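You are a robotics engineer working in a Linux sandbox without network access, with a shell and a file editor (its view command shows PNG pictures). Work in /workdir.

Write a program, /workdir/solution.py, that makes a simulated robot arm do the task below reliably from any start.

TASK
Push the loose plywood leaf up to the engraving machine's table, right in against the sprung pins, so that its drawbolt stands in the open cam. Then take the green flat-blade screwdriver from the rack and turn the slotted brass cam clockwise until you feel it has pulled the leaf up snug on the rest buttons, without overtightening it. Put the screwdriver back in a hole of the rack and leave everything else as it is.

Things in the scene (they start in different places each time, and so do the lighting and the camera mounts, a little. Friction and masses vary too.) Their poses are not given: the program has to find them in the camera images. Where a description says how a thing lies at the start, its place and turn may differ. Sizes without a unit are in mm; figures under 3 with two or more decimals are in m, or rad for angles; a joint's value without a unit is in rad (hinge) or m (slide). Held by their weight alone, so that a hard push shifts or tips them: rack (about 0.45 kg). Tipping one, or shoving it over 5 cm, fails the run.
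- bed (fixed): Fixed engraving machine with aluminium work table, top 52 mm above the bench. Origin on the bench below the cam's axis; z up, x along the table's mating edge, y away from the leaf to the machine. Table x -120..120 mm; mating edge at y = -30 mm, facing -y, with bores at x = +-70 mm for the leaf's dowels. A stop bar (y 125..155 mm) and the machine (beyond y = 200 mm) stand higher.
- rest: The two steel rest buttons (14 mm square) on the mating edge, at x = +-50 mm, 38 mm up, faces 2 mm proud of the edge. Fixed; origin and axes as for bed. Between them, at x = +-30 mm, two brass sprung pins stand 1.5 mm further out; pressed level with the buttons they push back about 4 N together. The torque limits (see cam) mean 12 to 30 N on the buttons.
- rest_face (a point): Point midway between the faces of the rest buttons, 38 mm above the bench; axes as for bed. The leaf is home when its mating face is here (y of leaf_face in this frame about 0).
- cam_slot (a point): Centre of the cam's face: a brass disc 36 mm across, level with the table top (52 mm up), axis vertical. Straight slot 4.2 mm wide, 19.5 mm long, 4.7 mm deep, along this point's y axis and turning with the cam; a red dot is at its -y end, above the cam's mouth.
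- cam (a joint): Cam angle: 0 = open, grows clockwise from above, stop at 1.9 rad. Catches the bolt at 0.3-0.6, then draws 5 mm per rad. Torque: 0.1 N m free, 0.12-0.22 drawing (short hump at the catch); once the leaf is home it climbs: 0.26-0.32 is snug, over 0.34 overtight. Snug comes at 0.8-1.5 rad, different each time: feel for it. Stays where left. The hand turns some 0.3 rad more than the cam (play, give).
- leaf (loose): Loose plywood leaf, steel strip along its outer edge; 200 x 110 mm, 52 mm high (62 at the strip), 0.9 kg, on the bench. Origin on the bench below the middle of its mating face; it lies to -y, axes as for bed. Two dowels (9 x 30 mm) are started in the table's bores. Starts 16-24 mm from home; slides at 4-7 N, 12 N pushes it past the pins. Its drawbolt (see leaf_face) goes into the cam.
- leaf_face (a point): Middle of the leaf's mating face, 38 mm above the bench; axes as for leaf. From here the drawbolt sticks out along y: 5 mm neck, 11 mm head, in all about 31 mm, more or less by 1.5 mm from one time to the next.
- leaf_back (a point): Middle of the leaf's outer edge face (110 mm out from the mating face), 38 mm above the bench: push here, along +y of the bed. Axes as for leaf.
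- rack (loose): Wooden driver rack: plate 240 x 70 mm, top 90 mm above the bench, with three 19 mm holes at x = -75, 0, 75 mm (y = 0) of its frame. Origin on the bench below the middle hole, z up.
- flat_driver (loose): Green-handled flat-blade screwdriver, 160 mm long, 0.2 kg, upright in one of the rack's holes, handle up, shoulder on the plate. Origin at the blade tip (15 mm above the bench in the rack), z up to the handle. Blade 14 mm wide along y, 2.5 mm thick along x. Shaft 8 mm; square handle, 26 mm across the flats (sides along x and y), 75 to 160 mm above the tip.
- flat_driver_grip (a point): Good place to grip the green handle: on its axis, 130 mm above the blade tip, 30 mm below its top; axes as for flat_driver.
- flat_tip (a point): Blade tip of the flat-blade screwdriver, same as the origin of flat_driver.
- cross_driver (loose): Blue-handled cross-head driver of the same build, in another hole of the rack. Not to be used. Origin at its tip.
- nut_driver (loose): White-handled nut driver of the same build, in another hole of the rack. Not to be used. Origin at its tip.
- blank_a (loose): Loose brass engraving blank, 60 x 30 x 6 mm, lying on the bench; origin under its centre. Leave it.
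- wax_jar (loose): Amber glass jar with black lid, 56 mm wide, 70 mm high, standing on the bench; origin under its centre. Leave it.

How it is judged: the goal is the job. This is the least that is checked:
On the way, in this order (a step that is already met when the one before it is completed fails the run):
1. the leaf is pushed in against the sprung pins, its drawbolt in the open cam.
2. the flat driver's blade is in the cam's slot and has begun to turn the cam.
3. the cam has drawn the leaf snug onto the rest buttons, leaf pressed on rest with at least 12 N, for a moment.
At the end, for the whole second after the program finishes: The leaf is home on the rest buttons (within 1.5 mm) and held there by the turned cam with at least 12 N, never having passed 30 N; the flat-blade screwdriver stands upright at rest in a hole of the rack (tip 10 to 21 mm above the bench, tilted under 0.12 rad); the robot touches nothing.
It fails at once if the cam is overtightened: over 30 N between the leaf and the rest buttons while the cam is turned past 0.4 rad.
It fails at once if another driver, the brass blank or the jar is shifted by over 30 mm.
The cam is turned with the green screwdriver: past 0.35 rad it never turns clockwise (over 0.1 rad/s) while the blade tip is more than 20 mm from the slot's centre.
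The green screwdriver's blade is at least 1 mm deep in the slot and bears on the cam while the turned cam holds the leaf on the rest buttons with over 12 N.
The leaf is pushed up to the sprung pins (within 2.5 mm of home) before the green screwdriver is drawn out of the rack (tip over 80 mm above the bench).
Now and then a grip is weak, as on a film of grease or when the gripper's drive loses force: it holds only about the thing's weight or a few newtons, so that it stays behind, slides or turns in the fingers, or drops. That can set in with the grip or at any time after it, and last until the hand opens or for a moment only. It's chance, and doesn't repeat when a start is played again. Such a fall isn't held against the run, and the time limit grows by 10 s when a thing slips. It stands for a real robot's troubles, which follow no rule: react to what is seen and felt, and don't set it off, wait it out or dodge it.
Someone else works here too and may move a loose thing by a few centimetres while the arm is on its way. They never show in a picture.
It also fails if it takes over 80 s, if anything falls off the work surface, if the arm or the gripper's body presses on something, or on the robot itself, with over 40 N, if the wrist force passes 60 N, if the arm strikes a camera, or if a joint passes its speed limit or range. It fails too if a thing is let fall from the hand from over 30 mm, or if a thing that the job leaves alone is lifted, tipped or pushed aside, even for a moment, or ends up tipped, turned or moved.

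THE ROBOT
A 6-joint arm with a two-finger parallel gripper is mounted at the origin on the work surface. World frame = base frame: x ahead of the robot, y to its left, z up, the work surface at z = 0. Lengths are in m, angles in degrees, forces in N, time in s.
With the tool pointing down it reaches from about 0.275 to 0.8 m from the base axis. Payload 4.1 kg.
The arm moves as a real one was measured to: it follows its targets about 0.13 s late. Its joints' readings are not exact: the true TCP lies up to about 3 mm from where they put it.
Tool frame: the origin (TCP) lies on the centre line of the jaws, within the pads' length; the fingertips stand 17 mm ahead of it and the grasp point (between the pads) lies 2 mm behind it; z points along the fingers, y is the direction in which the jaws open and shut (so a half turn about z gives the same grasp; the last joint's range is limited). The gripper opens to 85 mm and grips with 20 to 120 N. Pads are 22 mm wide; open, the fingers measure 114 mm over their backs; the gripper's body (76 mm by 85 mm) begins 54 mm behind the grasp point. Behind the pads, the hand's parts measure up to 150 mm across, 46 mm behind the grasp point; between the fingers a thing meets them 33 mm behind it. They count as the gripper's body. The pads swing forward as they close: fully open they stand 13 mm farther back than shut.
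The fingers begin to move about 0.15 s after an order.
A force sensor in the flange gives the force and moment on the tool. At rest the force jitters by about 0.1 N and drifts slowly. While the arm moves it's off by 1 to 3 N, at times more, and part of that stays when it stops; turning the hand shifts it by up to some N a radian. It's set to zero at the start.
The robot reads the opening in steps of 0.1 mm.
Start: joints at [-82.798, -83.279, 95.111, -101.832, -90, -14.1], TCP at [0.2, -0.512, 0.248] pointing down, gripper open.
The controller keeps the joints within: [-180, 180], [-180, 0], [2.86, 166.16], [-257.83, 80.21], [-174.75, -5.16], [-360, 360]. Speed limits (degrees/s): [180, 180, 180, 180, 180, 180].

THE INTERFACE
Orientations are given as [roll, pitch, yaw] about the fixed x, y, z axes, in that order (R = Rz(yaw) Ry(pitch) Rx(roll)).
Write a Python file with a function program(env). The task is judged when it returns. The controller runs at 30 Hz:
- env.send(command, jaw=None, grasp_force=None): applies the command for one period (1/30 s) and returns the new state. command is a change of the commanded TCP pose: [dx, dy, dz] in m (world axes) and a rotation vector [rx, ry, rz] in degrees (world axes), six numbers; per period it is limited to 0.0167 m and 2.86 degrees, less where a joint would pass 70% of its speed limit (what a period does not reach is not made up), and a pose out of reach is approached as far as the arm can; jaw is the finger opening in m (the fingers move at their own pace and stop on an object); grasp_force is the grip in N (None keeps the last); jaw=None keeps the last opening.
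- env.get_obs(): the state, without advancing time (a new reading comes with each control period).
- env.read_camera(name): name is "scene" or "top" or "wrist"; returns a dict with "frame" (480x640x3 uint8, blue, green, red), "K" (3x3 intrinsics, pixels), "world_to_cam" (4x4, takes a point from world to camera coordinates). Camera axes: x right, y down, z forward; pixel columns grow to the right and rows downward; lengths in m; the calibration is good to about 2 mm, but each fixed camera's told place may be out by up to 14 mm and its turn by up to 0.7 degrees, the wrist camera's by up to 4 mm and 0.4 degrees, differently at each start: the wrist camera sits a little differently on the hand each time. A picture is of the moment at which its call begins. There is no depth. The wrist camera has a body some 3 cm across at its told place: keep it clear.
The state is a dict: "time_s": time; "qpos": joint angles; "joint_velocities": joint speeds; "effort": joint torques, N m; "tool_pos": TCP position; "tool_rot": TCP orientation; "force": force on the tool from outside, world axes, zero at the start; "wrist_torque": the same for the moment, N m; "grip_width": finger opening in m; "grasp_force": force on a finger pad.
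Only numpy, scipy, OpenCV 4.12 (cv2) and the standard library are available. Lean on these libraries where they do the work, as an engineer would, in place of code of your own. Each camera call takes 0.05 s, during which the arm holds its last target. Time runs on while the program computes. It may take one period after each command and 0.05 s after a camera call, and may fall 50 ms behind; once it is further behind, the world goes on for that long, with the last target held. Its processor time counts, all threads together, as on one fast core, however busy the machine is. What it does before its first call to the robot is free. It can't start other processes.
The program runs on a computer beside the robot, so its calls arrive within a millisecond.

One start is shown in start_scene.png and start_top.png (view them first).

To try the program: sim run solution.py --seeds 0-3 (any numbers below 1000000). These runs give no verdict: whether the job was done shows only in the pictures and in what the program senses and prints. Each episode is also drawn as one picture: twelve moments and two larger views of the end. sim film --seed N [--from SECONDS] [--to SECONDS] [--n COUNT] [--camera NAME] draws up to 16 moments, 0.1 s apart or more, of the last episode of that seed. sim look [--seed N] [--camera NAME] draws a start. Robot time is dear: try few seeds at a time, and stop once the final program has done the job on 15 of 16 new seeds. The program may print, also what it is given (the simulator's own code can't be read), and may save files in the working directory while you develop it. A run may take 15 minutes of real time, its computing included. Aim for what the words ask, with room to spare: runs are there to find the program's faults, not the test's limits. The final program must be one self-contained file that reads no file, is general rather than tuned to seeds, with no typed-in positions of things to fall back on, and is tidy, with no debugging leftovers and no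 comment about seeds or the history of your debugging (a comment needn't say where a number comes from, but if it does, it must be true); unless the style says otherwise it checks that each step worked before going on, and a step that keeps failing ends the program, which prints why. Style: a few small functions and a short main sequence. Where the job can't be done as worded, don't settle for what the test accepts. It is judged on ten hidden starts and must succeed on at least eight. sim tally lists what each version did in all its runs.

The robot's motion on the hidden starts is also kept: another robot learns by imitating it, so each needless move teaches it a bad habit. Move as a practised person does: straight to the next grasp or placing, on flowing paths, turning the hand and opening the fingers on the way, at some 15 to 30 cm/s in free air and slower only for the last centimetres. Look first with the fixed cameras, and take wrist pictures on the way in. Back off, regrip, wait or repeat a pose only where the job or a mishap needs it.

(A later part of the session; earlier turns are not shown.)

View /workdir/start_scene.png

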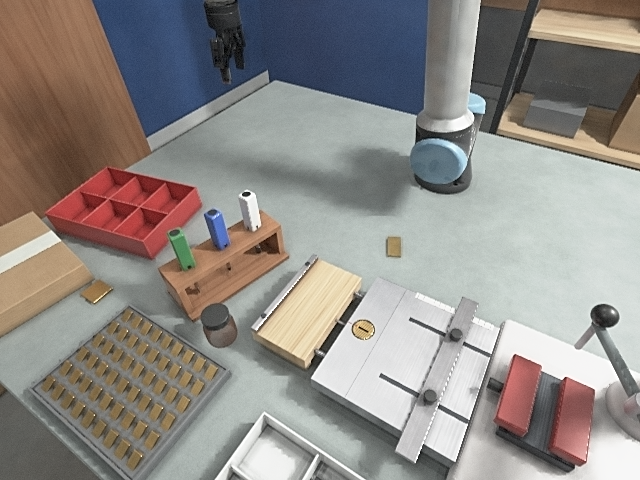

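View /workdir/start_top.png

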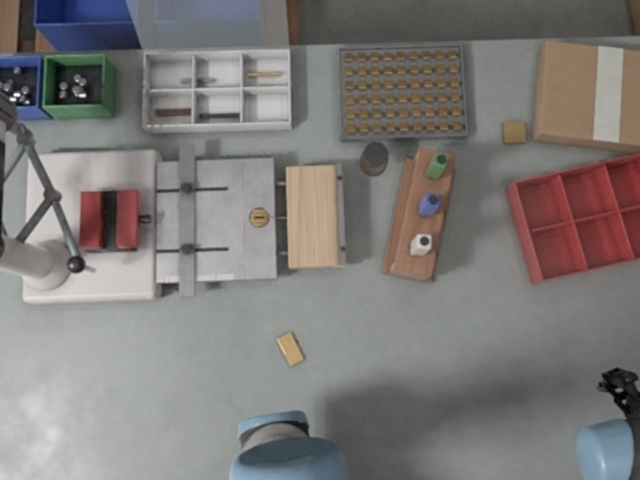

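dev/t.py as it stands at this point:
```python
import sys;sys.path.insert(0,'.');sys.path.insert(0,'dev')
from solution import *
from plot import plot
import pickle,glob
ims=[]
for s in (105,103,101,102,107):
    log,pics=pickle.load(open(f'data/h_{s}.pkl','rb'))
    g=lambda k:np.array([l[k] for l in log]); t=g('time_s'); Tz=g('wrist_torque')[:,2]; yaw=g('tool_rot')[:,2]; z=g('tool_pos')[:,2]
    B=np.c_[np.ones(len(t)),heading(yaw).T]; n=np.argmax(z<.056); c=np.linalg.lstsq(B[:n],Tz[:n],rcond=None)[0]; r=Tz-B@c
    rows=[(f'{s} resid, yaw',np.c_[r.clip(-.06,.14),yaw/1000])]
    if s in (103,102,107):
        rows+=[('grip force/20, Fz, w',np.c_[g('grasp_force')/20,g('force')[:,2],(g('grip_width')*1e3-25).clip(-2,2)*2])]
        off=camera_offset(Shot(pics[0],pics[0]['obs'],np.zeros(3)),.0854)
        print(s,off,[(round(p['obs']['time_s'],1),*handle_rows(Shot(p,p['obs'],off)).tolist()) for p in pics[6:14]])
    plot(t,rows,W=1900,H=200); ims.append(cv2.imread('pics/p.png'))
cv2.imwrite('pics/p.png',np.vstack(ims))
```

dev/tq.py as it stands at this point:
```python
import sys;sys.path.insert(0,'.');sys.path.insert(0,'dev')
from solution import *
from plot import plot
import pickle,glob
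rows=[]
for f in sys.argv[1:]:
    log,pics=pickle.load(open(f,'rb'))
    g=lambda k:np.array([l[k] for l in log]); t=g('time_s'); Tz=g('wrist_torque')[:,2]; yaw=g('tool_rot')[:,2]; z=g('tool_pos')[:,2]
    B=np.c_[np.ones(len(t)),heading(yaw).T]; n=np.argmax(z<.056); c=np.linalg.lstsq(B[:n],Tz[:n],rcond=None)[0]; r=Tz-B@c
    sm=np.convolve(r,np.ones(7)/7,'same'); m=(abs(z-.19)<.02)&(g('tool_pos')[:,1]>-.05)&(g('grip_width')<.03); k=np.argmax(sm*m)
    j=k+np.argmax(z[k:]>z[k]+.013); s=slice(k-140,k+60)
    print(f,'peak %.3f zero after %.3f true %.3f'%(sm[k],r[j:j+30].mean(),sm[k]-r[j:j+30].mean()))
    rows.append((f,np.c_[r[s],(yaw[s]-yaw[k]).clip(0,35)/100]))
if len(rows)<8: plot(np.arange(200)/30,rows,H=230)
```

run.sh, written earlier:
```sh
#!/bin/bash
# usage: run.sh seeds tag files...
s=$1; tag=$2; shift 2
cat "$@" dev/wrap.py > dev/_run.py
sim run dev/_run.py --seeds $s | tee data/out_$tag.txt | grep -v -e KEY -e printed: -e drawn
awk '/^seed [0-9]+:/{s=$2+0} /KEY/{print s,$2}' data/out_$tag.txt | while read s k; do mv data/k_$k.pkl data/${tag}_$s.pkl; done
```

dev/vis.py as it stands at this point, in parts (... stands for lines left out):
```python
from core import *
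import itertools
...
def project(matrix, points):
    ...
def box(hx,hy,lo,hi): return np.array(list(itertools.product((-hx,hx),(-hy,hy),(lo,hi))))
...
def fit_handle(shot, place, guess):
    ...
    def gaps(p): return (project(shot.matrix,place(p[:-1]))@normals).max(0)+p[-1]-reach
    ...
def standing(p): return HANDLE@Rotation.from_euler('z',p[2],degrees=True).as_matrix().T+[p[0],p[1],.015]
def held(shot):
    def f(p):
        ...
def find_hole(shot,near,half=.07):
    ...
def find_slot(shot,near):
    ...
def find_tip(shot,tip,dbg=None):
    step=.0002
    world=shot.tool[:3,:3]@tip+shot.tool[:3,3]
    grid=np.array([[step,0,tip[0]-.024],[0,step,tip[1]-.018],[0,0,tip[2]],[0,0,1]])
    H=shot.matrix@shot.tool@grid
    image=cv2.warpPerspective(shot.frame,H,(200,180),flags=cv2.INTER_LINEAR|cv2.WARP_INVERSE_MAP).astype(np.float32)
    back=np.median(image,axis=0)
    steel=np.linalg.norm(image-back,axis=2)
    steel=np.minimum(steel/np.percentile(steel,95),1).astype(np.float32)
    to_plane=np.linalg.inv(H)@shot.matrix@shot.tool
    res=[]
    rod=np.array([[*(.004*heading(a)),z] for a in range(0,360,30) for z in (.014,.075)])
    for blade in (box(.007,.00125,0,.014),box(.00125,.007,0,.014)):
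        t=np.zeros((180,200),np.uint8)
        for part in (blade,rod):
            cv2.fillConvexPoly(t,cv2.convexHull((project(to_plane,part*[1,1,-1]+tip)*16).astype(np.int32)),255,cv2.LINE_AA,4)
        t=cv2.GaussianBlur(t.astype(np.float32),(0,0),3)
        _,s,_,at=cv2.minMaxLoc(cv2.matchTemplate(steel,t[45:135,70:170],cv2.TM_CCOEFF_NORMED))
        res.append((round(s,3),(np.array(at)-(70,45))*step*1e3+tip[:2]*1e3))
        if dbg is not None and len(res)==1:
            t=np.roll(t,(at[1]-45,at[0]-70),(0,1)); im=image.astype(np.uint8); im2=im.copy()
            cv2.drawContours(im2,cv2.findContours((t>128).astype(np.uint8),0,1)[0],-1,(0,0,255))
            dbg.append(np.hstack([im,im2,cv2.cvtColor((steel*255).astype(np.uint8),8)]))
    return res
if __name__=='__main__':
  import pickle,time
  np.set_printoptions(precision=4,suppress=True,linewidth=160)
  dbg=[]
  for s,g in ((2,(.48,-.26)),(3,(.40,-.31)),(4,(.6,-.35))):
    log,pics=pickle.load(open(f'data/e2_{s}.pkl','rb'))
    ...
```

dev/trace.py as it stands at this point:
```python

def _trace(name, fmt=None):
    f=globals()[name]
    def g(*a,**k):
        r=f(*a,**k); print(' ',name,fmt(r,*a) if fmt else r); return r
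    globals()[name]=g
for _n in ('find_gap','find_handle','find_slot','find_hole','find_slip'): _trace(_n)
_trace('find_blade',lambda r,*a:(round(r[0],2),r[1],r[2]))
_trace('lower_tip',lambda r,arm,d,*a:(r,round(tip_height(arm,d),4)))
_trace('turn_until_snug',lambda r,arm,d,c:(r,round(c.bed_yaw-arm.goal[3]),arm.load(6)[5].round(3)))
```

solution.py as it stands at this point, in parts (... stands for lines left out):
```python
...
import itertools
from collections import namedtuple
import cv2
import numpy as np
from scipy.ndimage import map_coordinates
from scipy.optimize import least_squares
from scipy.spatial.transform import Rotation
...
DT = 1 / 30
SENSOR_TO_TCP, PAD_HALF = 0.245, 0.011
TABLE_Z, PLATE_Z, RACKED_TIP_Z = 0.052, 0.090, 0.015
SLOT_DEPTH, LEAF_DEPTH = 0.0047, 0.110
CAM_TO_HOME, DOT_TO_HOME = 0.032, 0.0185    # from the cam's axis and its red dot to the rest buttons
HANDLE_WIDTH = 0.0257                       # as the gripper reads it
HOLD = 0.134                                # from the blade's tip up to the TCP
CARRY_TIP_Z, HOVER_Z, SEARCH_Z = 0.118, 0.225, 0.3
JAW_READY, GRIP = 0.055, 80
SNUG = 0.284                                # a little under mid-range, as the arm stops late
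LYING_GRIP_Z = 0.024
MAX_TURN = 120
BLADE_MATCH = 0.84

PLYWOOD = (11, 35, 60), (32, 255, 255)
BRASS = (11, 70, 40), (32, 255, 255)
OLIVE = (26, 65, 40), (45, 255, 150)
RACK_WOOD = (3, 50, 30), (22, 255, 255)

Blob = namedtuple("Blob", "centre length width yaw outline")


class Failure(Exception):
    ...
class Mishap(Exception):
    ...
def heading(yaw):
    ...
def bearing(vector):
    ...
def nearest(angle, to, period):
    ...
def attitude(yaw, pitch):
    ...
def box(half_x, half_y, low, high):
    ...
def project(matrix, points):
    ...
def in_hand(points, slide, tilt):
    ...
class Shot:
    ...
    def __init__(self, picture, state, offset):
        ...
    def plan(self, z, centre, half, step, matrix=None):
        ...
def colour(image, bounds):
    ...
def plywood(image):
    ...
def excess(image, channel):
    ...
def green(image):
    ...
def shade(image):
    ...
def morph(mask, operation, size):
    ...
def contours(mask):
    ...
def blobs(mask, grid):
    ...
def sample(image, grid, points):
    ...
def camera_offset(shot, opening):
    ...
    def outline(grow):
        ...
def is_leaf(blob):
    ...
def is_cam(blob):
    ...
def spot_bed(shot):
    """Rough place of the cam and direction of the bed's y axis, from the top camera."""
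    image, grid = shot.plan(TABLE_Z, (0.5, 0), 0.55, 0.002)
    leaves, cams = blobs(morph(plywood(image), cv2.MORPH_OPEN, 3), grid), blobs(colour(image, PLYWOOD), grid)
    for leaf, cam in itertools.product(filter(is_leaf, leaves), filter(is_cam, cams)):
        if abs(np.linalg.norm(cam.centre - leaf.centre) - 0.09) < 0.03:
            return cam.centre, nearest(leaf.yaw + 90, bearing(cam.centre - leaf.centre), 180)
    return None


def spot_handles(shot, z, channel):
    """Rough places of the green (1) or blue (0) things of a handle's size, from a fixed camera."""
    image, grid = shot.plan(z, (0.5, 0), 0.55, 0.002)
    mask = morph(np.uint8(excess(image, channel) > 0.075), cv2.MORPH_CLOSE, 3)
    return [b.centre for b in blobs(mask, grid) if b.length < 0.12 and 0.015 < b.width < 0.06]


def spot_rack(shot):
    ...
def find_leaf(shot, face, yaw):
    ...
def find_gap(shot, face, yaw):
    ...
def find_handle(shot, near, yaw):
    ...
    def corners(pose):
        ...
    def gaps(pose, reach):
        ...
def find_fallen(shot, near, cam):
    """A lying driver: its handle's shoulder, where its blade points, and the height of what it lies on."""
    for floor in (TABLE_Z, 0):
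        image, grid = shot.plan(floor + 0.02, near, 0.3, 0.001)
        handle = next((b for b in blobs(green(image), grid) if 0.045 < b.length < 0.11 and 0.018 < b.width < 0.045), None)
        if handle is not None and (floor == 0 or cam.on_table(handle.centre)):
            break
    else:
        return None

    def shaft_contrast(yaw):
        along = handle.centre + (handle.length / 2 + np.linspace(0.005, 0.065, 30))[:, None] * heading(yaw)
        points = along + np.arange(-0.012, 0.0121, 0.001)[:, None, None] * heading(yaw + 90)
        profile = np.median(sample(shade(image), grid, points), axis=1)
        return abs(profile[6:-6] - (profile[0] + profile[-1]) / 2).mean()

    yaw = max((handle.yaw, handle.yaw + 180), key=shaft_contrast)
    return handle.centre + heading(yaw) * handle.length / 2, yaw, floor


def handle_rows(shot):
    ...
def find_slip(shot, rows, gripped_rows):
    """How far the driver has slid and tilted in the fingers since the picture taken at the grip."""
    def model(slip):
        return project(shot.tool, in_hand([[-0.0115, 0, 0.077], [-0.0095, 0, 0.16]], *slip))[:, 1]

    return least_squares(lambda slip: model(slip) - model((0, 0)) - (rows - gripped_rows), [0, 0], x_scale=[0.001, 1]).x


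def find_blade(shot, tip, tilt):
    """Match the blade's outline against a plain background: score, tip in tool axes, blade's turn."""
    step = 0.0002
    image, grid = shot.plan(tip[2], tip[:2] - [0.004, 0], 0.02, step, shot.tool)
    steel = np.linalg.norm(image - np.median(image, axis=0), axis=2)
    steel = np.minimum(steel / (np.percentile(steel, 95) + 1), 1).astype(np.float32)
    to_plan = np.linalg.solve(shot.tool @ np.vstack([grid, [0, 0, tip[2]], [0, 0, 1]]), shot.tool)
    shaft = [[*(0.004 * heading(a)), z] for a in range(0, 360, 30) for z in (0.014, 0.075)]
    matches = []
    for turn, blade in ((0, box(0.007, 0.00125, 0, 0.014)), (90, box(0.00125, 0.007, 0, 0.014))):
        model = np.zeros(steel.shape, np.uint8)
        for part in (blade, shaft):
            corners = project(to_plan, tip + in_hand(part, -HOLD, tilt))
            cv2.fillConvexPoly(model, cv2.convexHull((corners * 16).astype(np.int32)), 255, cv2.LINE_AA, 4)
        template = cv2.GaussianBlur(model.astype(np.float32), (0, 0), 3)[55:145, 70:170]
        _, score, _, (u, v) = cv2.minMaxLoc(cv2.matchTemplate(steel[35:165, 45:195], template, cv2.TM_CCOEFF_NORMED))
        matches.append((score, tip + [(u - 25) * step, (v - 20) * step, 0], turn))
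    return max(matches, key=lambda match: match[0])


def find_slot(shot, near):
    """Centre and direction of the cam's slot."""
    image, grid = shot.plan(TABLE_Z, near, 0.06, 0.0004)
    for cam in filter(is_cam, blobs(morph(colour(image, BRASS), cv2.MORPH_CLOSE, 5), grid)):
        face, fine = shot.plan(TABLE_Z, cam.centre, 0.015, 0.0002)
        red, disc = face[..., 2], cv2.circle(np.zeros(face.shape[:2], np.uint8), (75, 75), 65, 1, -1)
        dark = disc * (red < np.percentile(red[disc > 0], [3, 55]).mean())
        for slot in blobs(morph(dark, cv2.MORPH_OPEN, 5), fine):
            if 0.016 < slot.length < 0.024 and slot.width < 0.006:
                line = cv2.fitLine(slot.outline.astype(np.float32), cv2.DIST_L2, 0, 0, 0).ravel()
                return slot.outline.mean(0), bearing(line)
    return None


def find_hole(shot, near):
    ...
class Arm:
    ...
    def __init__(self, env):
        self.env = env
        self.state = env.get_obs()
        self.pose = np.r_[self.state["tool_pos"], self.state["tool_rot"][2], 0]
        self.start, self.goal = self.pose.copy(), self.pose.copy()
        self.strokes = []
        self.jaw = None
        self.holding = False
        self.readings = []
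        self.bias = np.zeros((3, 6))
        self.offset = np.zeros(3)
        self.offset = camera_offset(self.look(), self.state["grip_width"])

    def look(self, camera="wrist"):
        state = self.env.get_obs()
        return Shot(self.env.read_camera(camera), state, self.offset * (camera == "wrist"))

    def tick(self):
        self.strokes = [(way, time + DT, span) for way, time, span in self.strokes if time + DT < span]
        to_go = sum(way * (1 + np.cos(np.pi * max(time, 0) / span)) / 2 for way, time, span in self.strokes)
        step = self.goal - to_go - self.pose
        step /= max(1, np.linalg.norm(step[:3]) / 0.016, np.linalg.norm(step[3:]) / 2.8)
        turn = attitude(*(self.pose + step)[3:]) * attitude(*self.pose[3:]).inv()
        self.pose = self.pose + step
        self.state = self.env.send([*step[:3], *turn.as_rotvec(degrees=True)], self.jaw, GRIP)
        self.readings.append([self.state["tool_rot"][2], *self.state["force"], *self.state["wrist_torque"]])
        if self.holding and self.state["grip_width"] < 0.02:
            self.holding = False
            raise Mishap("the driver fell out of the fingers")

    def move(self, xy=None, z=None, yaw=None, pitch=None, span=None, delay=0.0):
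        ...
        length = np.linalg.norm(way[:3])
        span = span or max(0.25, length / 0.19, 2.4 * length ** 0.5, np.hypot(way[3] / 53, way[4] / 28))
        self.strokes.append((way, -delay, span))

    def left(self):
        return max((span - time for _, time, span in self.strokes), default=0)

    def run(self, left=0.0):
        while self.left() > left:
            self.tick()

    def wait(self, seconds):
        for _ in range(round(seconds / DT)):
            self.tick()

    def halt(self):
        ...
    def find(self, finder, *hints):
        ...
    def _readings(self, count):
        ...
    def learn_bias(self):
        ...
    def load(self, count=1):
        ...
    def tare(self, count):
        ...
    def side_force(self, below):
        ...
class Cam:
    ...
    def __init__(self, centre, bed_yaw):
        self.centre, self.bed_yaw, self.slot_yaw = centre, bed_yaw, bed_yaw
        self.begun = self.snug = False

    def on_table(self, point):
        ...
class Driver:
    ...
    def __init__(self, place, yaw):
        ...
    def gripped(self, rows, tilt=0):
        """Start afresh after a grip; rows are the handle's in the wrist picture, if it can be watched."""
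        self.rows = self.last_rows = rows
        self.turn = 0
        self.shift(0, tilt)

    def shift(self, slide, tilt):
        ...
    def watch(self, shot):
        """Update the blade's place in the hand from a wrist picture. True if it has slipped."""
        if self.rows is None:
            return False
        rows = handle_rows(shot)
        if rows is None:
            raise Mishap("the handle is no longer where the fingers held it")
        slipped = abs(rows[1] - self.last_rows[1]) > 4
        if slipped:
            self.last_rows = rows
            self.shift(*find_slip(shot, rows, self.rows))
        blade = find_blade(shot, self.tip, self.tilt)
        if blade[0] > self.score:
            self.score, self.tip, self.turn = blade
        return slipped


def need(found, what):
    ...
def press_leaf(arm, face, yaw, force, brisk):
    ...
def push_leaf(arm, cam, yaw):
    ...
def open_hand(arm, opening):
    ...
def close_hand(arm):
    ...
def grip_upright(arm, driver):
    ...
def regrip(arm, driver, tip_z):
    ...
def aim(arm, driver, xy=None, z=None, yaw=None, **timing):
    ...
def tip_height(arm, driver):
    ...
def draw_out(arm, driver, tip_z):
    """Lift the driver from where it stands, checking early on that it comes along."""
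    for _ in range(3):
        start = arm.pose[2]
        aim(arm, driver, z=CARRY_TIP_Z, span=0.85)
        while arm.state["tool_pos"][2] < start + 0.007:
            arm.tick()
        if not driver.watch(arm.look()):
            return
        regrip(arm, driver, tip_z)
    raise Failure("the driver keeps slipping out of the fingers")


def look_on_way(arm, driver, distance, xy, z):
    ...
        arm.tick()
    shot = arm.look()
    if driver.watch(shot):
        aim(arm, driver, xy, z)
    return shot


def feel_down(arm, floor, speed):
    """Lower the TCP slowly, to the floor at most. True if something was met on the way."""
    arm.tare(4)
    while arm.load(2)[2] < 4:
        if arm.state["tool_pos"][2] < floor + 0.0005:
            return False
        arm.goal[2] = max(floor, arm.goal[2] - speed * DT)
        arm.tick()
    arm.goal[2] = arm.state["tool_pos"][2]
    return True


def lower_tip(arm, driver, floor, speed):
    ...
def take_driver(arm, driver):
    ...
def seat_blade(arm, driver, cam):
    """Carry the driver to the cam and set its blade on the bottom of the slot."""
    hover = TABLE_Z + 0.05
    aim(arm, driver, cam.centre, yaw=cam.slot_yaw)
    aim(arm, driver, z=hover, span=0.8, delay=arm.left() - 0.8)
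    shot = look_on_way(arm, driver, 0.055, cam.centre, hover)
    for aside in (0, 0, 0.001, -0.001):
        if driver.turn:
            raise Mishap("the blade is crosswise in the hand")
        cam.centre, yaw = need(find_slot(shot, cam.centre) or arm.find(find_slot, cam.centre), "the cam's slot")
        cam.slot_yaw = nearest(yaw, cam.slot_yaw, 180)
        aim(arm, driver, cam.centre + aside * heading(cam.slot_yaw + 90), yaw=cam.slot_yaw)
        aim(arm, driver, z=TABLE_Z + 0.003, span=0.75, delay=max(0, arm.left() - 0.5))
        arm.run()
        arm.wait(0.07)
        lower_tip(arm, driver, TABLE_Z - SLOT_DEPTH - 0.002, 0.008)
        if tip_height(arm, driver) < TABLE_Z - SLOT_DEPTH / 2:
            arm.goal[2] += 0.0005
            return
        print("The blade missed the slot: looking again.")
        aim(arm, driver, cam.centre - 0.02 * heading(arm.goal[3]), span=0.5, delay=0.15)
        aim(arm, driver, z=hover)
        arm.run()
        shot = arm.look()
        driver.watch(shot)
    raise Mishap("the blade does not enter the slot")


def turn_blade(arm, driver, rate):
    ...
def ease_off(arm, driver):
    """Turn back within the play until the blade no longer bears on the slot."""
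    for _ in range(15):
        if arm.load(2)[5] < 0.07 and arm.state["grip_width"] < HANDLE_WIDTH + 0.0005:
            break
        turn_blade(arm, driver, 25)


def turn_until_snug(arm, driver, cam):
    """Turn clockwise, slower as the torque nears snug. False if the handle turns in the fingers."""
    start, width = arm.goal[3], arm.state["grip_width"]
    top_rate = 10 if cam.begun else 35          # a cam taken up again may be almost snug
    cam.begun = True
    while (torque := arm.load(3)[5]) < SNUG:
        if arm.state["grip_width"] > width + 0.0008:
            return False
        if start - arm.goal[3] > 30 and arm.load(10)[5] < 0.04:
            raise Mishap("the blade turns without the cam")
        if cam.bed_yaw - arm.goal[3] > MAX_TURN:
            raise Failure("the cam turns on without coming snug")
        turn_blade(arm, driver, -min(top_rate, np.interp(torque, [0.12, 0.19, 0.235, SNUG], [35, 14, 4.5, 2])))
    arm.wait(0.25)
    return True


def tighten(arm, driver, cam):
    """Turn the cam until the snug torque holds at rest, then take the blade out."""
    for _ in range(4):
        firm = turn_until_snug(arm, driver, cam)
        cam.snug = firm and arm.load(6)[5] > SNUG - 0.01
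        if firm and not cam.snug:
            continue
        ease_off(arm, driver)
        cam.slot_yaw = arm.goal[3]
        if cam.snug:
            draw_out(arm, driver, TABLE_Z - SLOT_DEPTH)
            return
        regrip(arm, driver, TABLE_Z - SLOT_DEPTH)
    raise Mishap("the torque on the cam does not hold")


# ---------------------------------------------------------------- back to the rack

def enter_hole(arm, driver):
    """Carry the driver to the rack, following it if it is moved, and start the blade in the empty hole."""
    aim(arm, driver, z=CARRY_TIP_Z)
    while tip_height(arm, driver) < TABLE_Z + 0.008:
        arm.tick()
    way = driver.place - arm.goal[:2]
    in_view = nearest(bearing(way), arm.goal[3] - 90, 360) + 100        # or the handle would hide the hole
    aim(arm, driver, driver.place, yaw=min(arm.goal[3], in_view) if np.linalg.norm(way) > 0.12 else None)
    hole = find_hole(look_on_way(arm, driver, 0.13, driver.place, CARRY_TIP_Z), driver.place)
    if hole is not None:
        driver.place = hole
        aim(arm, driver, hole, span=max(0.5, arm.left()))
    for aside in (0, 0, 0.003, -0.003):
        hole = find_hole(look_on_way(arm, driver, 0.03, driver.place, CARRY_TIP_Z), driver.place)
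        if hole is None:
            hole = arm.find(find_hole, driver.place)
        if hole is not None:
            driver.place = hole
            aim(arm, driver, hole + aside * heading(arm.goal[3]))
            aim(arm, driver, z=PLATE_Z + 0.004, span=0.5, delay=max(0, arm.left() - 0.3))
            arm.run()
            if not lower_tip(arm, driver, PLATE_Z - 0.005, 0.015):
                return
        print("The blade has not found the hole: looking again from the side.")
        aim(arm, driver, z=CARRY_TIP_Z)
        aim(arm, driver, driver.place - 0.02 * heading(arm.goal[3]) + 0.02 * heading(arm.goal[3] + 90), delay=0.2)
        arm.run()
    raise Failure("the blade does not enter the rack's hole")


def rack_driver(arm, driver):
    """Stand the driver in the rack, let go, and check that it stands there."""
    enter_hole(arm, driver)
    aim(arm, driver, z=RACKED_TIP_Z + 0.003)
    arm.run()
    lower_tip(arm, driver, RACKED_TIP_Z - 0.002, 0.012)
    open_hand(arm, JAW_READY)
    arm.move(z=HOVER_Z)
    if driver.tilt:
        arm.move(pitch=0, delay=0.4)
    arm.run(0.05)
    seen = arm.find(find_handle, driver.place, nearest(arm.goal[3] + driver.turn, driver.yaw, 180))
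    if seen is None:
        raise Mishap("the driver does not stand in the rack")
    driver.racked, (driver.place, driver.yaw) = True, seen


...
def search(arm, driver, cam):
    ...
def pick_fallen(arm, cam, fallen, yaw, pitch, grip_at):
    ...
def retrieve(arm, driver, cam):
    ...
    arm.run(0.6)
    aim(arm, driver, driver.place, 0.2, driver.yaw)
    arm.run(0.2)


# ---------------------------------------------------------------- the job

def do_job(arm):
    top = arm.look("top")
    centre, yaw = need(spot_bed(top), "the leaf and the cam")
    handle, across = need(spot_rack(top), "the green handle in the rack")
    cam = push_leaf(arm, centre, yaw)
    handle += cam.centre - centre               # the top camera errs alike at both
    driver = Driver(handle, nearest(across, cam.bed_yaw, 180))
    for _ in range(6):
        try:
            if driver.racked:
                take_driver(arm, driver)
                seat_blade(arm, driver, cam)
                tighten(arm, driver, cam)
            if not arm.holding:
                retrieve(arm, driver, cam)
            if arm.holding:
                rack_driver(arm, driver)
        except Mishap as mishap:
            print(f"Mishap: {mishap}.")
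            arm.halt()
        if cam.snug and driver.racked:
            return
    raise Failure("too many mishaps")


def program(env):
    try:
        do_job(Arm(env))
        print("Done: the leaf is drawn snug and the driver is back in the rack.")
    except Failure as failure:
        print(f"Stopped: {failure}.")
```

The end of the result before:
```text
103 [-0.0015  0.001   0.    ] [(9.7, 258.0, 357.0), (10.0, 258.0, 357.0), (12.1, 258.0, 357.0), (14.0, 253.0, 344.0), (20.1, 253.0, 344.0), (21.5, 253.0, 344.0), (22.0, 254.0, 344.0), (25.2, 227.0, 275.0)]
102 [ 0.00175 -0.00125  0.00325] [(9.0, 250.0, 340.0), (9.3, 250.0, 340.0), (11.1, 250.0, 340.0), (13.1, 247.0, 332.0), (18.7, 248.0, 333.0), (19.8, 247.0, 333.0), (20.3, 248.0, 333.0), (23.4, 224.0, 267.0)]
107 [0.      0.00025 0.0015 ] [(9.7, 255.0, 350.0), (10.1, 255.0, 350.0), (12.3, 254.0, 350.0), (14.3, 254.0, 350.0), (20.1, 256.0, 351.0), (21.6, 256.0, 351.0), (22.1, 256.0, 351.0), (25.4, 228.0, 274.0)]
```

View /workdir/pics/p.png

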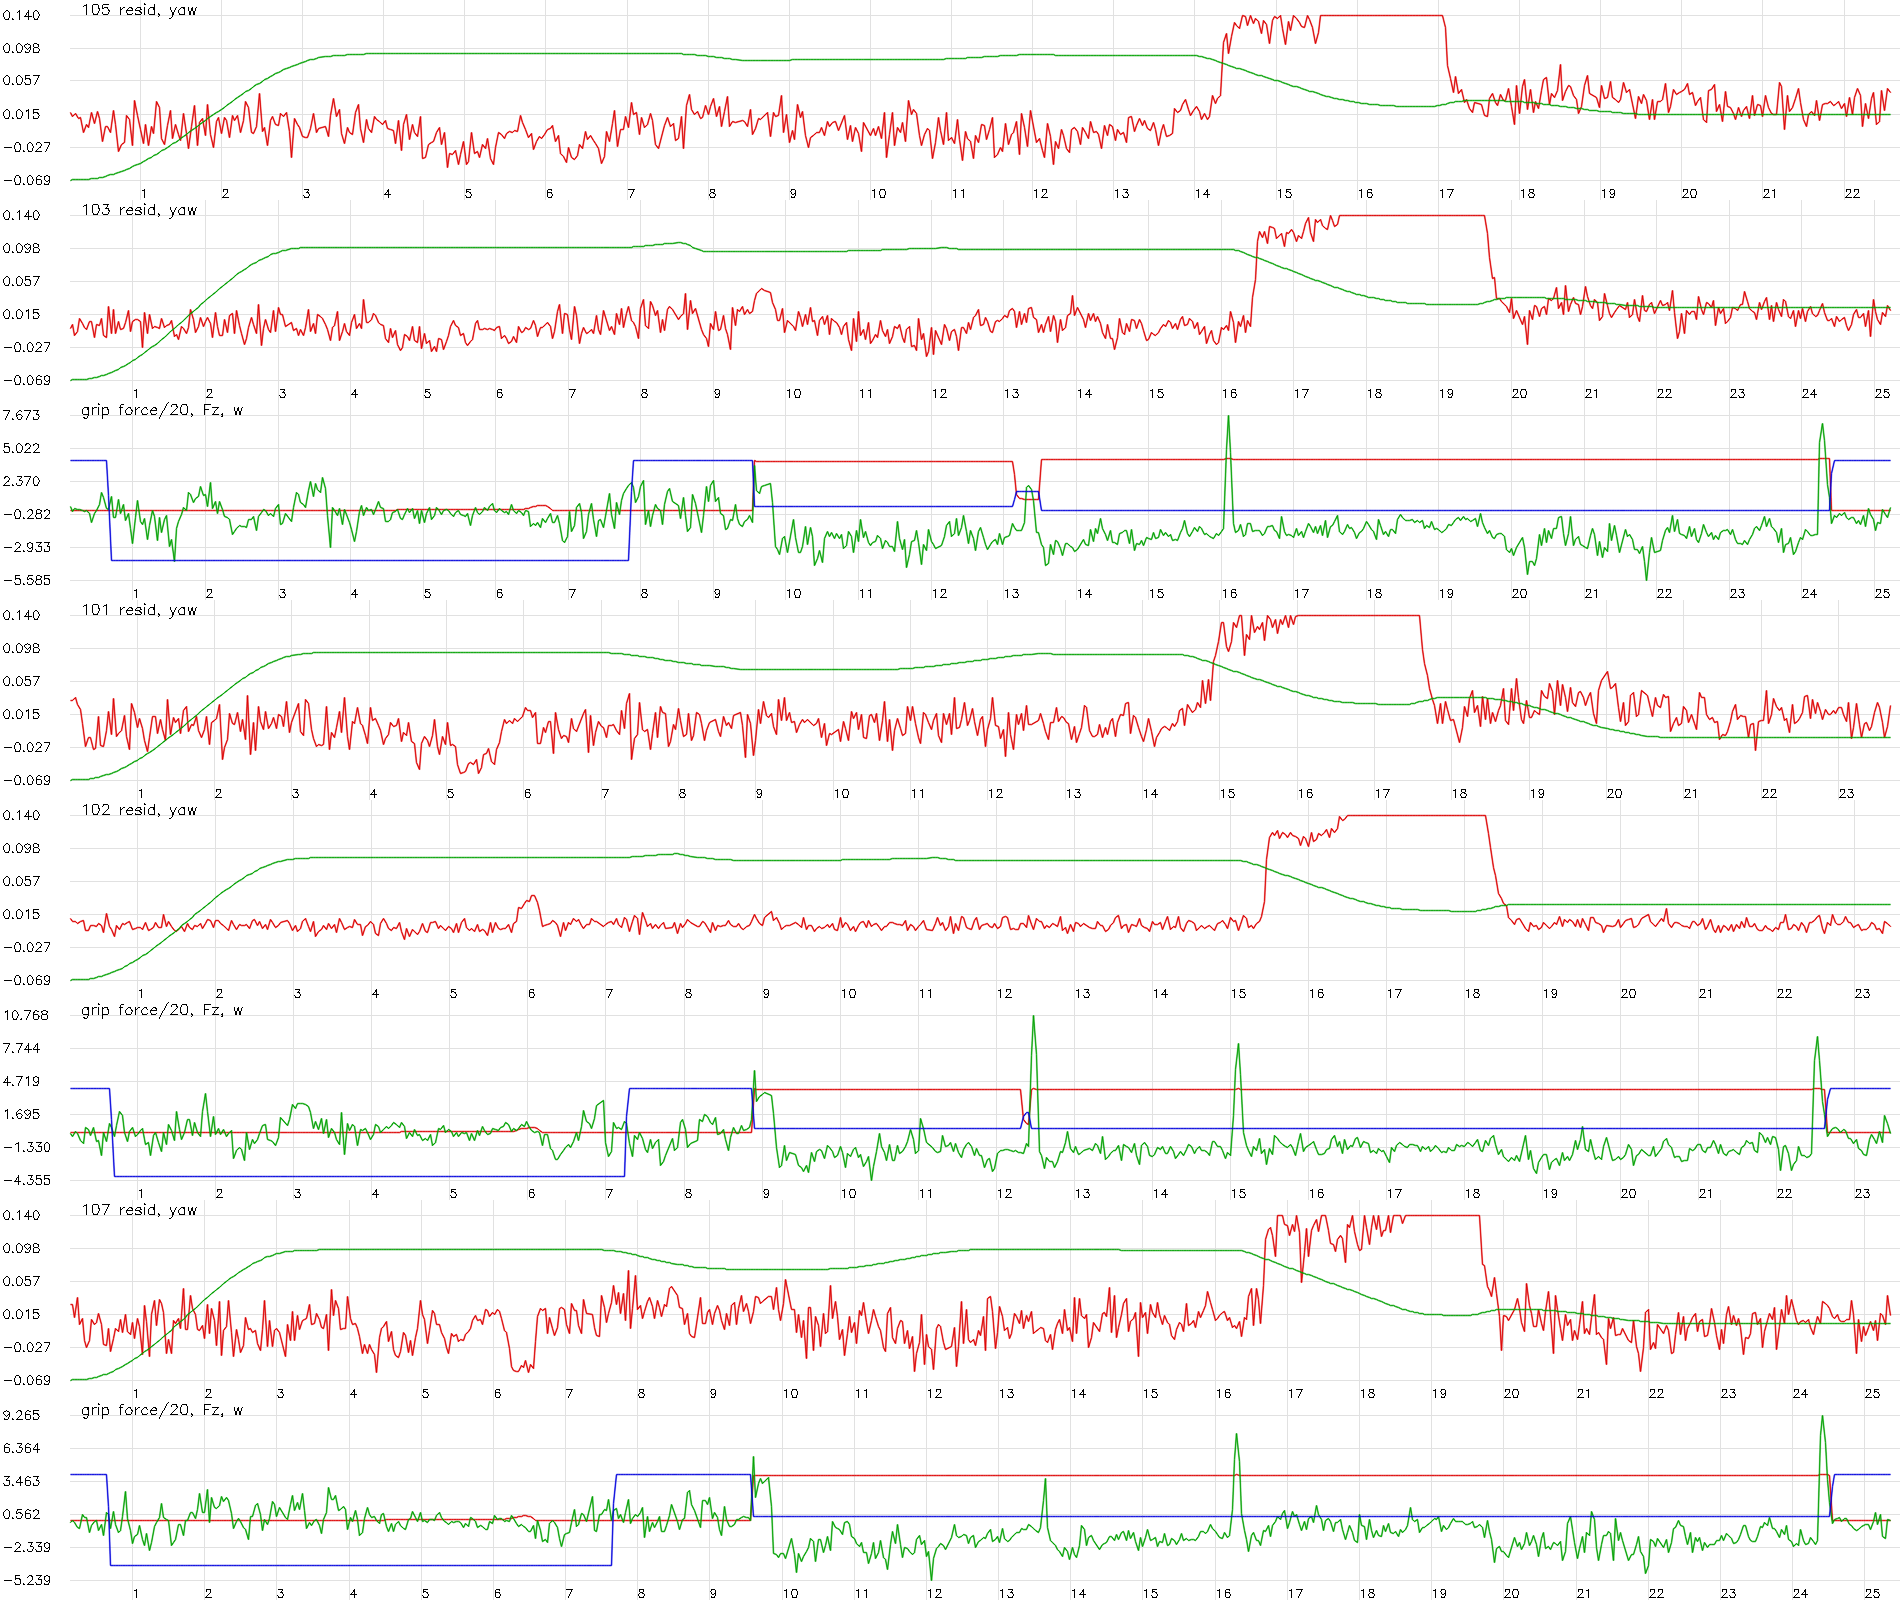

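```bash
cd /workdir; cat > dev/t.py <<'E'
import sys;sys.path.insert(0,'.');sys.path.insert(0,'dev')
from solution import *
import pickle,glob
np.set_printoptions(precision=3,suppress=True,linewidth=200)
D=[]
for f in sorted(glob.glob('data/[abcfgh]_*.pkl')):
    log,pics=pickle.load(open(f,'rb'))
    if len(log)<600 or f[5:-4] in('g_23','g_24','f_19','c_13'): continue
    g=lambda k:np.array([l[k] for l in log]); t=g('time_s'); Tz=g('wrist_torque')[:,2]; yaw=g('tool_rot')[:,2]; z=g('tool_pos')[:,2]
    B=np.c_[np.ones(len(t)),heading(yaw).T]; n=np.argmax(z<.056); c=np.linalg.lstsq(B[:n],Tz[:n],rcond=None)[0]; r=Tz-B@c
    sm=np.convolve(r,np.ones(7)/7,'same'); m=(abs(z-.19)<.02)&(g('tool_pos')[:,1]>-.05)&(g('grip_width')<.03); k=np.argmax(sm*m)
    k0=np.where(m[:k]==0)[0][-1]; j=k+np.argmax(z[k:]>z[k]+.004)
    tr=yaw[k0+20]-yaw[k0:k]; rr=r[k0:k]
    pl=rr[(tr>14)&(tr<34)].mean(); pl2=rr[(tr>14)&(tr<max(34,tr[-1]-28))].mean()
    # refit with all free motion so far
    fr=np.r_[0:n,np.arange(k0-60,k0+20)]; c2=np.linalg.lstsq(B[fr],Tz[fr],rcond=None)[0]
    D.append([r[j:j+20].mean(),r[j:j+75].mean(),r[k0-30:k0+20].mean(),pl,pl2,B[k]@(c2-c),np.diff(r[:n]).std()/2**.5,sm[k],tr[-1]]); print(f[5:-4].ljust(6),np.array(D[-1]))
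D=np.array(D); print(D.mean(0),D.std(0))
for y in (0,1):
  for cols in ([2],[3],[4],[5],[2,4]):
    A=np.c_[np.ones(len(D)),D[:,cols]]; c=np.linalg.lstsq(A,D[:,y],rcond=None)[0]; print(y,cols,c,round((D[:,y]-A@c).std(),4))
E
python3 dev/t.py
```

```text
a_2    [ 0.008  0.007  0.001  0.113  0.114  0.003  0.006  0.303 80.172]
b_10   [ 0.004  0.003 -0.002  0.118  0.117  0.003  0.011  0.304 89.644]
b_11   [ 0.004  0.006 -0.003  0.112  0.113  0.     0.006  0.287 76.619]
b_12   [-0.008 -0.006  0.006  0.103  0.104 -0.004  0.013  0.299 84.6  ]
b_5    [-0.017 -0.025  0.003  0.1    0.098 -0.003  0.015  0.271 88.745]
b_6    [ 0.004  0.005 -0.008  0.111  0.111  0.     0.012  0.302 61.25 ]
b_7    [-0.001 -0.001 -0.002  0.11   0.108 -0.     0.007  0.282 71.65 ]
b_8    [-0.01  -0.014 -0.002  0.105  0.104  0.001  0.007  0.282 75.858]
c_9    [-0.01  -0.011  0.004  0.109  0.108 -0.001  0.008  0.292 73.59 ]
f_18   [-0.011 -0.017 -0.001  0.103  0.102 -0.     0.013  0.286 62.991]
g_20   [ 0.006  0.007 -0.002  0.116  0.115  0.     0.009  0.297 71.185]
g_21   [-0.013 -0.026  0.009  0.101  0.097 -0.001  0.015  0.285 79.349]
g_22   [-0.008 -0.002  0.009  0.111  0.116  0.     0.012  0.285 76.774]
h_100  [ 0.    -0.    -0.002  0.115  0.116  0.     0.006  0.289 64.861]
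h_101  [ 0.017  0.026  0.     0.121  0.121  0.     0.018  0.295 62.38 ]
h_102  [ 0.002  0.003  0.     0.112  0.113 -0.     0.005  0.289 63.761]
h_103  [ 0.02   0.021 -0.     0.115  0.119  0.     0.012  0.299 70.403]
h_104  [-0.003 -0.005  0.001  0.111  0.114  0.     0.01   0.286 84.396]
h_105  [ 0.03   0.035 -0.014  0.131  0.13   0.     0.015  0.298 64.494]
h_106  [-0.004 -0.009  0.002  0.107  0.107 -0.     0.012  0.299 59.652]
h_107  [ 0.014 -0.001  0.007  0.118  0.118 -0.001  0.019  0.284 82.051]
[ 0.001 -0.     0.     0.111  0.112 -0.     0.011  0.291 73.544] [0.012 0.015 0.005 0.007 0.008 0.001 0.004 0.008 9.149]
0 [2] [ 0.001 -1.273] 0.0098
0 [3] [-0.164  1.479] 0.0048
0 [4] [-0.149  1.342] 0.0054
0 [5] [0.001 3.463] 0.0106
0 [2, 4] [-0.135 -0.382  1.224] 0.0051
1 [2] [ 0.    -1.725] 0.012
1 [3] [-0.207  1.856] 0.0064
1 [4] [-0.194  1.738] 0.0062
1 [5] [0.    4.352] 0.0135
1 [2, 4] [-0.174 -0.594  1.554] 0.0056
```

```bash
cd /workdir; python3 - <<'E'
exec(open('dev/ed.py').read())
sub("SNUG = 0.284                                # a little under mid-range, as the arm stops late","SNUG = 0.288                                # a little under mid-range, as the arm stops late\nFREE_TORQUE = 0.111                         # as measured before the bolt is caught")
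sub("        handle = next((b for b in blobs(green(image), grid) if 0.045 < b.length < 0.11 and 0.018 < b.width < 0.045), None)","        fitting = (b for b in blobs(green(image), grid) if 0.045 < b.length < 0.11 and 0.018 < b.width < 0.045)\n        handle = next(fitting, None)")
between("def find_slot","        face, fine",'''def cam_discs(shot, near, half, step):
    image, grid = shot.plan(TABLE_Z, near, half, step)
    return filter(is_cam, blobs(morph(colour(image, BRASS), cv2.MORPH_CLOSE, round(0.001 / step) * 2 + 1), grid))


def find_side_error(shot, centre, yaw):
    """How far across its slot the cam lies from where it is thought to be, seen with the blade over it."""
    for cam in cam_discs(shot, centre, 0.026, 0.0002):
        across = (cam.outline - centre) @ heading(yaw + 90)
        error = np.percentile(across, [3, 97]).mean()
        if abs(error) < 0.0015:
            return error
    return 0


def find_slot(shot, near):
    """Centre and direction of the cam's slot."""
    for cam in cam_discs(shot, near, 0.06, 0.0004):
''')
sub('''        self.holding = False
        self.readings''','''        self.holding = False
        self.faltered = False                   # the grip has sagged and come back since the last picture
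        self.readings''')
sub('''        state = self.env.get_obs()
        return Shot''','''        state, self.faltered = self.env.get_obs(), False
        return Shot''')
sub('''        self.state = self.env.send([*step[:3], *turn.as_rotvec(degrees=True)], self.jaw, GRIP)
''','''        squeeze = self.state["grasp_force"]
        self.state = self.env.send([*step[:3], *turn.as_rotvec(degrees=True)], self.jaw, GRIP)
        self.faltered |= self.holding and squeeze < GRIP / 2 < self.state["grasp_force"]
''')
sub('''def feel_down''','''def descend(arm, driver, xy, z, **timing):
    """Bring the tip down over a place. If the driver may have slid lower, stop and look before going on."""
    for _ in range(2):
        aim(arm, driver, z=z, **timing)
        while arm.left() > 0 and not arm.faltered and arm.load()[2] < 9:
            arm.tick()
        if arm.left() == 0:
            return
        arm.halt()
        driver.watch(arm.look())
        aim(arm, driver, xy)
    arm.run()


def feel_down''')
between("        aim(arm, driver, cam.centre + aside","        if tip_height(arm, driver) < TABLE_Z - SLOT",'''        across = heading(cam.slot_yaw + 90)
        aim(arm, driver, cam.centre + aside * across, yaw=cam.slot_yaw)
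        descend(arm, driver, cam.centre, TABLE_Z + 0.003, span=0.75, delay=max(0, arm.left() - 0.5))
        error = find_side_error(arm.look(), cam.centre, cam.slot_yaw)
        aim(arm, driver, cam.centre + (aside + error) * across, span=0.15)
        lower_tip(arm, driver, TABLE_Z - SLOT_DEPTH - 0.002, 0.008)
        if (arm.faltered or tip_height(arm, driver) > TABLE_Z - SLOT_DEPTH / 2) and driver.watch(arm.look()):
            lower_tip(arm, driver, TABLE_Z - SLOT_DEPTH - 0.002, 0.008)
''')
sub('''            aim(arm, driver, z=PLATE_Z + 0.004, span=0.5, delay=max(0, arm.left() - 0.3))
            arm.run()
''','''            descend(arm, driver, hole, PLATE_Z + 0.004, span=0.5, delay=max(0, arm.left() - 0.3))
''')
sub('''    aim(arm, driver, z=RACKED_TIP_Z + 0.003)
    arm.run()
''','''    descend(arm, driver, driver.place, RACKED_TIP_Z + 0.003)
''')
between("def turn_until_snug","# ---------------------------------------------------------------- back",'''def turn_until_snug(arm, driver, cam):
    """Turn clockwise, slower as the torque climbs, until snug at rest. False if the handle turns in the fingers.

    The first stretch of the turn has a known torque, which shows up the error left in the sensor's zero.
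    That error goes on growing as the hand turns on.
    """
    start, width = arm.state["tool_rot"][2], arm.state["grip_width"]
    fresh, cam.begun, free = not cam.begun, True, []
    while arm.state["grip_width"] < width + 0.001:
        turned = start - arm.state["tool_rot"][2]
        if turned > 28 and arm.load(10)[5] < 0.05:
            raise Mishap("the blade turns without the cam")
        if cam.bed_yaw - arm.goal[3] > MAX_TURN:
            raise Failure("the cam turns on without coming snug")
        if fresh and 14 < turned < 32:
            free.append(arm.load()[5])
        elif free:
            arm.bias[0, 5] += np.clip(1.3 * (np.mean(free) - FREE_TORQUE), -0.03, 0.03)
            free = []
        if arm.load(4)[5] > SNUG:
            arm.wait(0.25)
            if arm.load(7)[5] > SNUG - 0.008:
                return True
        rate = np.interp(arm.load(3)[5], [0.125, 0.19, 0.235, SNUG], [35, 14, 4.5, 2])
        turn_blade(arm, driver, -rate if fresh else -min(rate, 10))     # taken up again, it may be almost snug
    return False


def tighten(arm, driver, cam):
    """Draw the leaf snug, with a fresh grip if need be, and take the blade out of the slot."""
    for _ in range(3):
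        cam.snug = turn_until_snug(arm, driver, cam)
        ease_off(arm, driver)
        cam.slot_yaw = arm.goal[3]
        if cam.snug:
            draw_out(arm, driver, TABLE_Z - SLOT_DEPTH)
            return
        regrip(arm, driver, TABLE_Z - SLOT_DEPTH)
    raise Mishap("the handle keeps turning in the fingers")


''')
sub("arm.state[\"grip_width\"] < HANDLE_WIDTH + 0.0005","arm.state[\"grip_width\"] < HANDLE_WIDTH + 0.0008")
save()
E
sed -i "s/'find_slip')/'find_slip','find_side_error')/" dev/trace.py
python3 - <<'E'
import sys;sys.path.insert(0,'.')
from solution import *
import pickle,glob
for s in (2,4):
    log,pics=pickle.load(open(f'data/e2_{s}.pkl','rb'))
    off=camera_offset(Shot(pics[1],pics[1]['obs'],np.zeros(3)),.0854); S=[Shot(p,p['obs'],off) for p in pics]
    c,y=find_slot(S[10],pics[12]['obs']['tool_pos']); print([round(find_side_error(S[i],c,y)*1e3,2) for i in (9,10,11,12,13)])
o=[]
for f in sorted(glob.glob('data/[bgh]_*.pkl')):
    log,pics=pickle.load(open(f,'rb'))
    if len(pics)<13: continue
    off=camera_offset(Shot(pics[0],pics[0]['obs'],np.zeros(3)),.0854)
    for p in pics[7:12]:
        S=Shot(p,p['obs'],off); r=find_slot(S,p['obs']['tool_pos'][:2]+[0,.02])
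        if r: o.append(find_side_error(S,*r)*1e3*np.sign(r[1]))
print(np.round(o,2),np.mean(o),np.std(o))
E
```

```text
[np.float64(0.1), np.float64(-0.17), np.float64(-0.25), np.float64(-0.26), np.float64(-0.17)]
[np.float64(0.73), np.float64(-0.06), np.float64(-0.44), np.float64(-0.66), np.float64(-0.78)]
[-0.09 -0.03 -0.13 -0.12 -0.31 -0.5  -0.25 -0.73 -0.1   0.11 -0.06 -0.12
  0.1  -0.03 -0.07 -0.12 -0.08 -0.05  0.19 -0.34  0.08 -0.11 -0.32 -0.13
 -0.32] -0.1412120720252214 0.19547032654078977
```

```bash
cd /workdir; dev/run.sh 107-113 i solution.py dev/trace.py | sed 's/np.float[36][24]//g; s/array//g' | grep -v -e 'find_blade' -e find_handle -e find_slot; python3 dev/tq.py data/i_*.pkl
```

```text
seed 107: ran (25.25 s)
  peaks (forces smoothed over 0.04 s; joint_speed as a share of its limit): {'wrist_N': 15.56, 'joint_speed': 0.27}
      find_gap 0.0009000000000000223
      find_side_error -0.0008723255653862311
      lower_tip (True, (0.0474))
      turn_until_snug (True, 87, (0.28))
      find_hole [ 0.5079 -0.2873]
      find_hole [ 0.5074 -0.2873]
      lower_tip (False, (0.0853))
      lower_tip (True, (0.0152))
seed 108: ran (24.88 s)
  peaks (forces smoothed over 0.04 s; joint_speed as a share of its limit): {'wrist_N': 16.16, 'joint_speed': 0.29}
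      find_gap 0.00010000000000002021
      find_side_error 0.0005573218158899836
      lower_tip (True, (0.0472))
      turn_until_snug (True, 79, (0.295))
      find_hole [ 0.4825 -0.2953]
      find_hole [ 0.4825 -0.2943]
      lower_tip (False, (0.0853))
      lower_tip (True, (0.0152))
seed 109: ran (26.55 s)
  peaks (forces smoothed over 0.04 s; joint_speed as a share of its limit): {'wrist_N': 18.79, 'joint_speed': 0.26}
      find_gap 0.0005000000000000178
      find_side_error 0.00010568268544522592
      lower_tip (True, (0.0475))
      turn_until_snug (True, 86, (0.309))
      find_hole [ 0.3958 -0.2542]
      find_hole [ 0.3958 -0.2547]
      lower_tip (False, (0.0853))
      lower_tip (True, (0.0153))
seed 110: ran (23.85 s)
  peaks (forces smoothed over 0.04 s; joint_speed as a share of its limit): {'wrist_N': 16.0, 'joint_speed': 0.24}
      find_gap 0.00070000000000002
      find_side_error -0.0003797334342407685
      lower_tip (True, (0.0473))
      turn_until_snug (True, 74, (0.286))
      find_hole [ 0.5899 -0.1941]
      find_hole [ 0.5894 -0.1941]
      lower_tip (False, (0.0852))
      lower_tip (True, (0.0152))
seed 111: ran (24.75 s)
  peaks (forces smoothed over 0.04 s; joint_speed as a share of its limit): {'wrist_N': 15.02, 'joint_speed': 0.3}
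      find_gap 0.0005000000000000178
      find_side_error -0.0008322018323864682
      lower_tip (True, (0.0475))
      turn_until_snug (True, 67, (0.29))
      find_hole [ 0.3702 -0.3385]
      find_hole [ 0.3697 -0.3385]
      lower_tip (False, (0.0853))
      lower_tip (True, (0.0153))
seed 112: ran (28.37 s)
  peaks (forces smoothed over 0.04 s; joint_speed as a share of its limit): {'wrist_N': 19.07, 'joint_speed': 0.29}
      find_gap 0.0005000000000000178
      find_slip [0.0059 0.2545]
    The grip is weak: taking a fresh one.
      find_side_error -0.0008049017094165379
      lower_tip (True, (0.0475))
      turn_until_snug (True, 84, (0.283))
      find_hole [ 0.4624 -0.3134]
      find_hole [ 0.4609 -0.3134]
      lower_tip (False, (0.0853))
      lower_tip (True, (0.015))
seed 113: ran (25.63 s)
  peaks (forces smoothed over 0.04 s; joint_speed as a share of its limit): {'wrist_N': 16.73, 'joint_speed': 0.31}
      find_gap -0.0004999999999999831
      find_slip [0.0066 0.1031]
    The grip is weak: taking a fresh one.
      find_side_error -0.00010607353999968552
      lower_tip (True, (0.0479))
      turn_until_snug (True, 84, (0.3))
      find_hole [ 0.4225 -0.3084]
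      find_hole [ 0.422  -0.3074]
      lower_tip (False, (0.0853))
      lower_tip (True, (0.0158))
7 run
data/i_107.pkl peak 0.312 zero after -0.000 true 0.312
data/i_108.pkl peak 0.298 zero after -0.001 true 0.298
data/i_109.pkl peak 0.290 zero after 0.007 true 0.283
data/i_110.pkl peak 0.307 zero after 0.018 true 0.289
data/i_111.pkl peak 0.302 zero after 0.004 true 0.297
data/i_112.pkl peak 0.294 zero after -0.010 true 0.304
data/i_113.pkl peak 0.330 zero after 0.017 true 0.313
```

```bash
cd /workdir; python3 - <<'E'
import pickle,numpy as np
for s in (112,113):
    log=pickle.load(open(f'data/i_{s}.pkl','rb'))[0]; k=next(i for i,l in enumerate(log) if l['grasp_force']>10 and l['grip_width']>.02)
    print([round(l['grasp_force']) for l in log[k:k+90:3]])
exec(open('dev/ed.py').read())
sub("        if not driver.watch(arm.look()):\n            return\n        regrip","        if not driver.watch(arm.look()) and arm.state[\"grasp_force\"] > GRIP / 2:\n            return\n        regrip")
sub("(0.5, 0), 0.55, 0.002","*BENCH_VIEW")
sub("BLADE_MATCH = 0.84\n","BLADE_MATCH = 0.84\nBENCH_VIEW = (0.5, 0), 0.55, 0.002          # centre, half width and pixel size of the area searched\n")
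sub("\nPLYWOOD = (","\n# HSV bounds\nPLYWOOD = (")
sub("        self.begun = self.snug = False\n","        self.begun = self.snug = False\n        self.torque = 0.0\n")
sub("            if arm.load(7)[5] > SNUG - 0.008:","            cam.torque = arm.load(7)[5]\n            if cam.torque > SNUG - 0.008:")
sub("        if cam.snug and driver.racked:\n            return\n","        if cam.snug and driver.racked:\n            return cam.torque\n")
sub('''        do_job(Arm(env))
        print("Done: the leaf is drawn snug and the driver is back in the rack.")''','''        torque = do_job(Arm(env))
        print(f"Done: the leaf is snug at {torque:.3f} N m and the driver is back in the rack.")''')
sub("def do_job(arm):\n","def do_job(arm):\n    \"\"\"After a mishap the driver is first returned to the rack, and the work is taken up from there.\"\"\"\n")
sub('''    def tick(self):
''','''    def tick(self):
        """Follow the strokes for one control period."""
''')
sub('''    def run(self, left=0.0):
''','''    def run(self, left=0.0):
        """Go on until only that many seconds of the strokes remain."""
''')
sub("        self.turn = 0\n","        self.turn = 0                           # 90 if the blade is crosswise to the pads\n")
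save()
E
awk 'length>120' solution.py; cp solution.py dev/v1.py; sim run solution.py --seeds 200-207 | tee data/final1.txt | grep -v printed:
```

```text
[80, 79, 79, 17, 82, 82, 82, 82, 82, 82, 82, 0, 0, 0, 0, 60, 79, 79, 36, 35, 35, 35, 35, 35, 35, 35, 35, 35, 35, 35]
[80, 79, 79, 22, 81, 81, 81, 81, 81, 81, 81, 0, 0, 0, 0, 60, 79, 79, 78, 78, 78, 78, 78, 78, 78, 78, 78, 78, 78, 78]
seed 200: ran (26.13 s)
  peaks (forces smoothed over 0.04 s; joint_speed as a share of its limit): {'wrist_N': 20.04, 'joint_speed': 0.29}
    Done: the leaf is snug at 0.284 N m and the driver is back in the rack.
seed 201: ran (24.9 s)
  peaks (forces smoothed over 0.04 s; joint_speed as a share of its limit): {'wrist_N': 17.11, 'joint_speed': 0.27}
    Done: the leaf is snug at 0.292 N m and the driver is back in the rack.
seed 202: ran (24.5 s)
  peaks (forces smoothed over 0.04 s; joint_speed as a share of its limit): {'wrist_N': 15.86, 'joint_speed': 0.29}
    Done: the leaf is snug at 0.289 N m and the driver is back in the rack.
seed 203: ran (25.13 s)
  peaks (forces smoothed over 0.04 s; joint_speed as a share of its limit): {'wrist_N': 17.36, 'joint_speed': 0.31}
    Done: the leaf is snug at 0.302 N m and the driver is back in the rack.
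seed 204: ran (24.9 s)
  peaks (forces smoothed over 0.04 s; joint_speed as a share of its limit): {'wrist_N': 16.93, 'joint_speed': 0.3}
    Done: the leaf is snug at 0.289 N m and the driver is back in the rack.
seed 205: ran (25.87 s)
  peaks (forces smoothed over 0.04 s; joint_speed as a share of its limit): {'wrist_N': 16.84, 'joint_speed': 0.29}
    Done: the leaf is snug at 0.299 N m and the driver is back in the rack.
seed 206: ran (26.48 s)
  peaks (forces smoothed over 0.04 s; joint_speed as a share of its limit): {'wrist_N': 17.97, 'joint_speed': 0.29}
    The grip is weak: taking a fresh one.
    Done: the leaf is snug at 0.308 N m and the driver is back in the rack.
seed 207: ran (24.0 s)
  peaks (forces smoothed over 0.04 s; joint_speed as a share of its limit): {'wrist_N': 14.54, 'joint_speed': 0.29}
    Done: the leaf is snug at 0.292 N m and the driver is back in the rack.
seed 200 drawn, picture: /workdir/pics/film_75_200.png
seed 201 drawn, picture: /workdir/pics/film_75_201.png
seed 202 drawn, picture: /workdir/pics/film_75_202.png
seed 203 drawn, picture: /workdir/pics/film_75_203.png
seed 204 drawn, picture: /workdir/pics/film_75_204.png
seed 205 drawn, picture: /workdir/pics/film_75_205.png
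seed 206 drawn, picture: /workdir/pics/film_75_206.png
seed 207 drawn, picture: /workdir/pics/film_75_207.png
8 run
```

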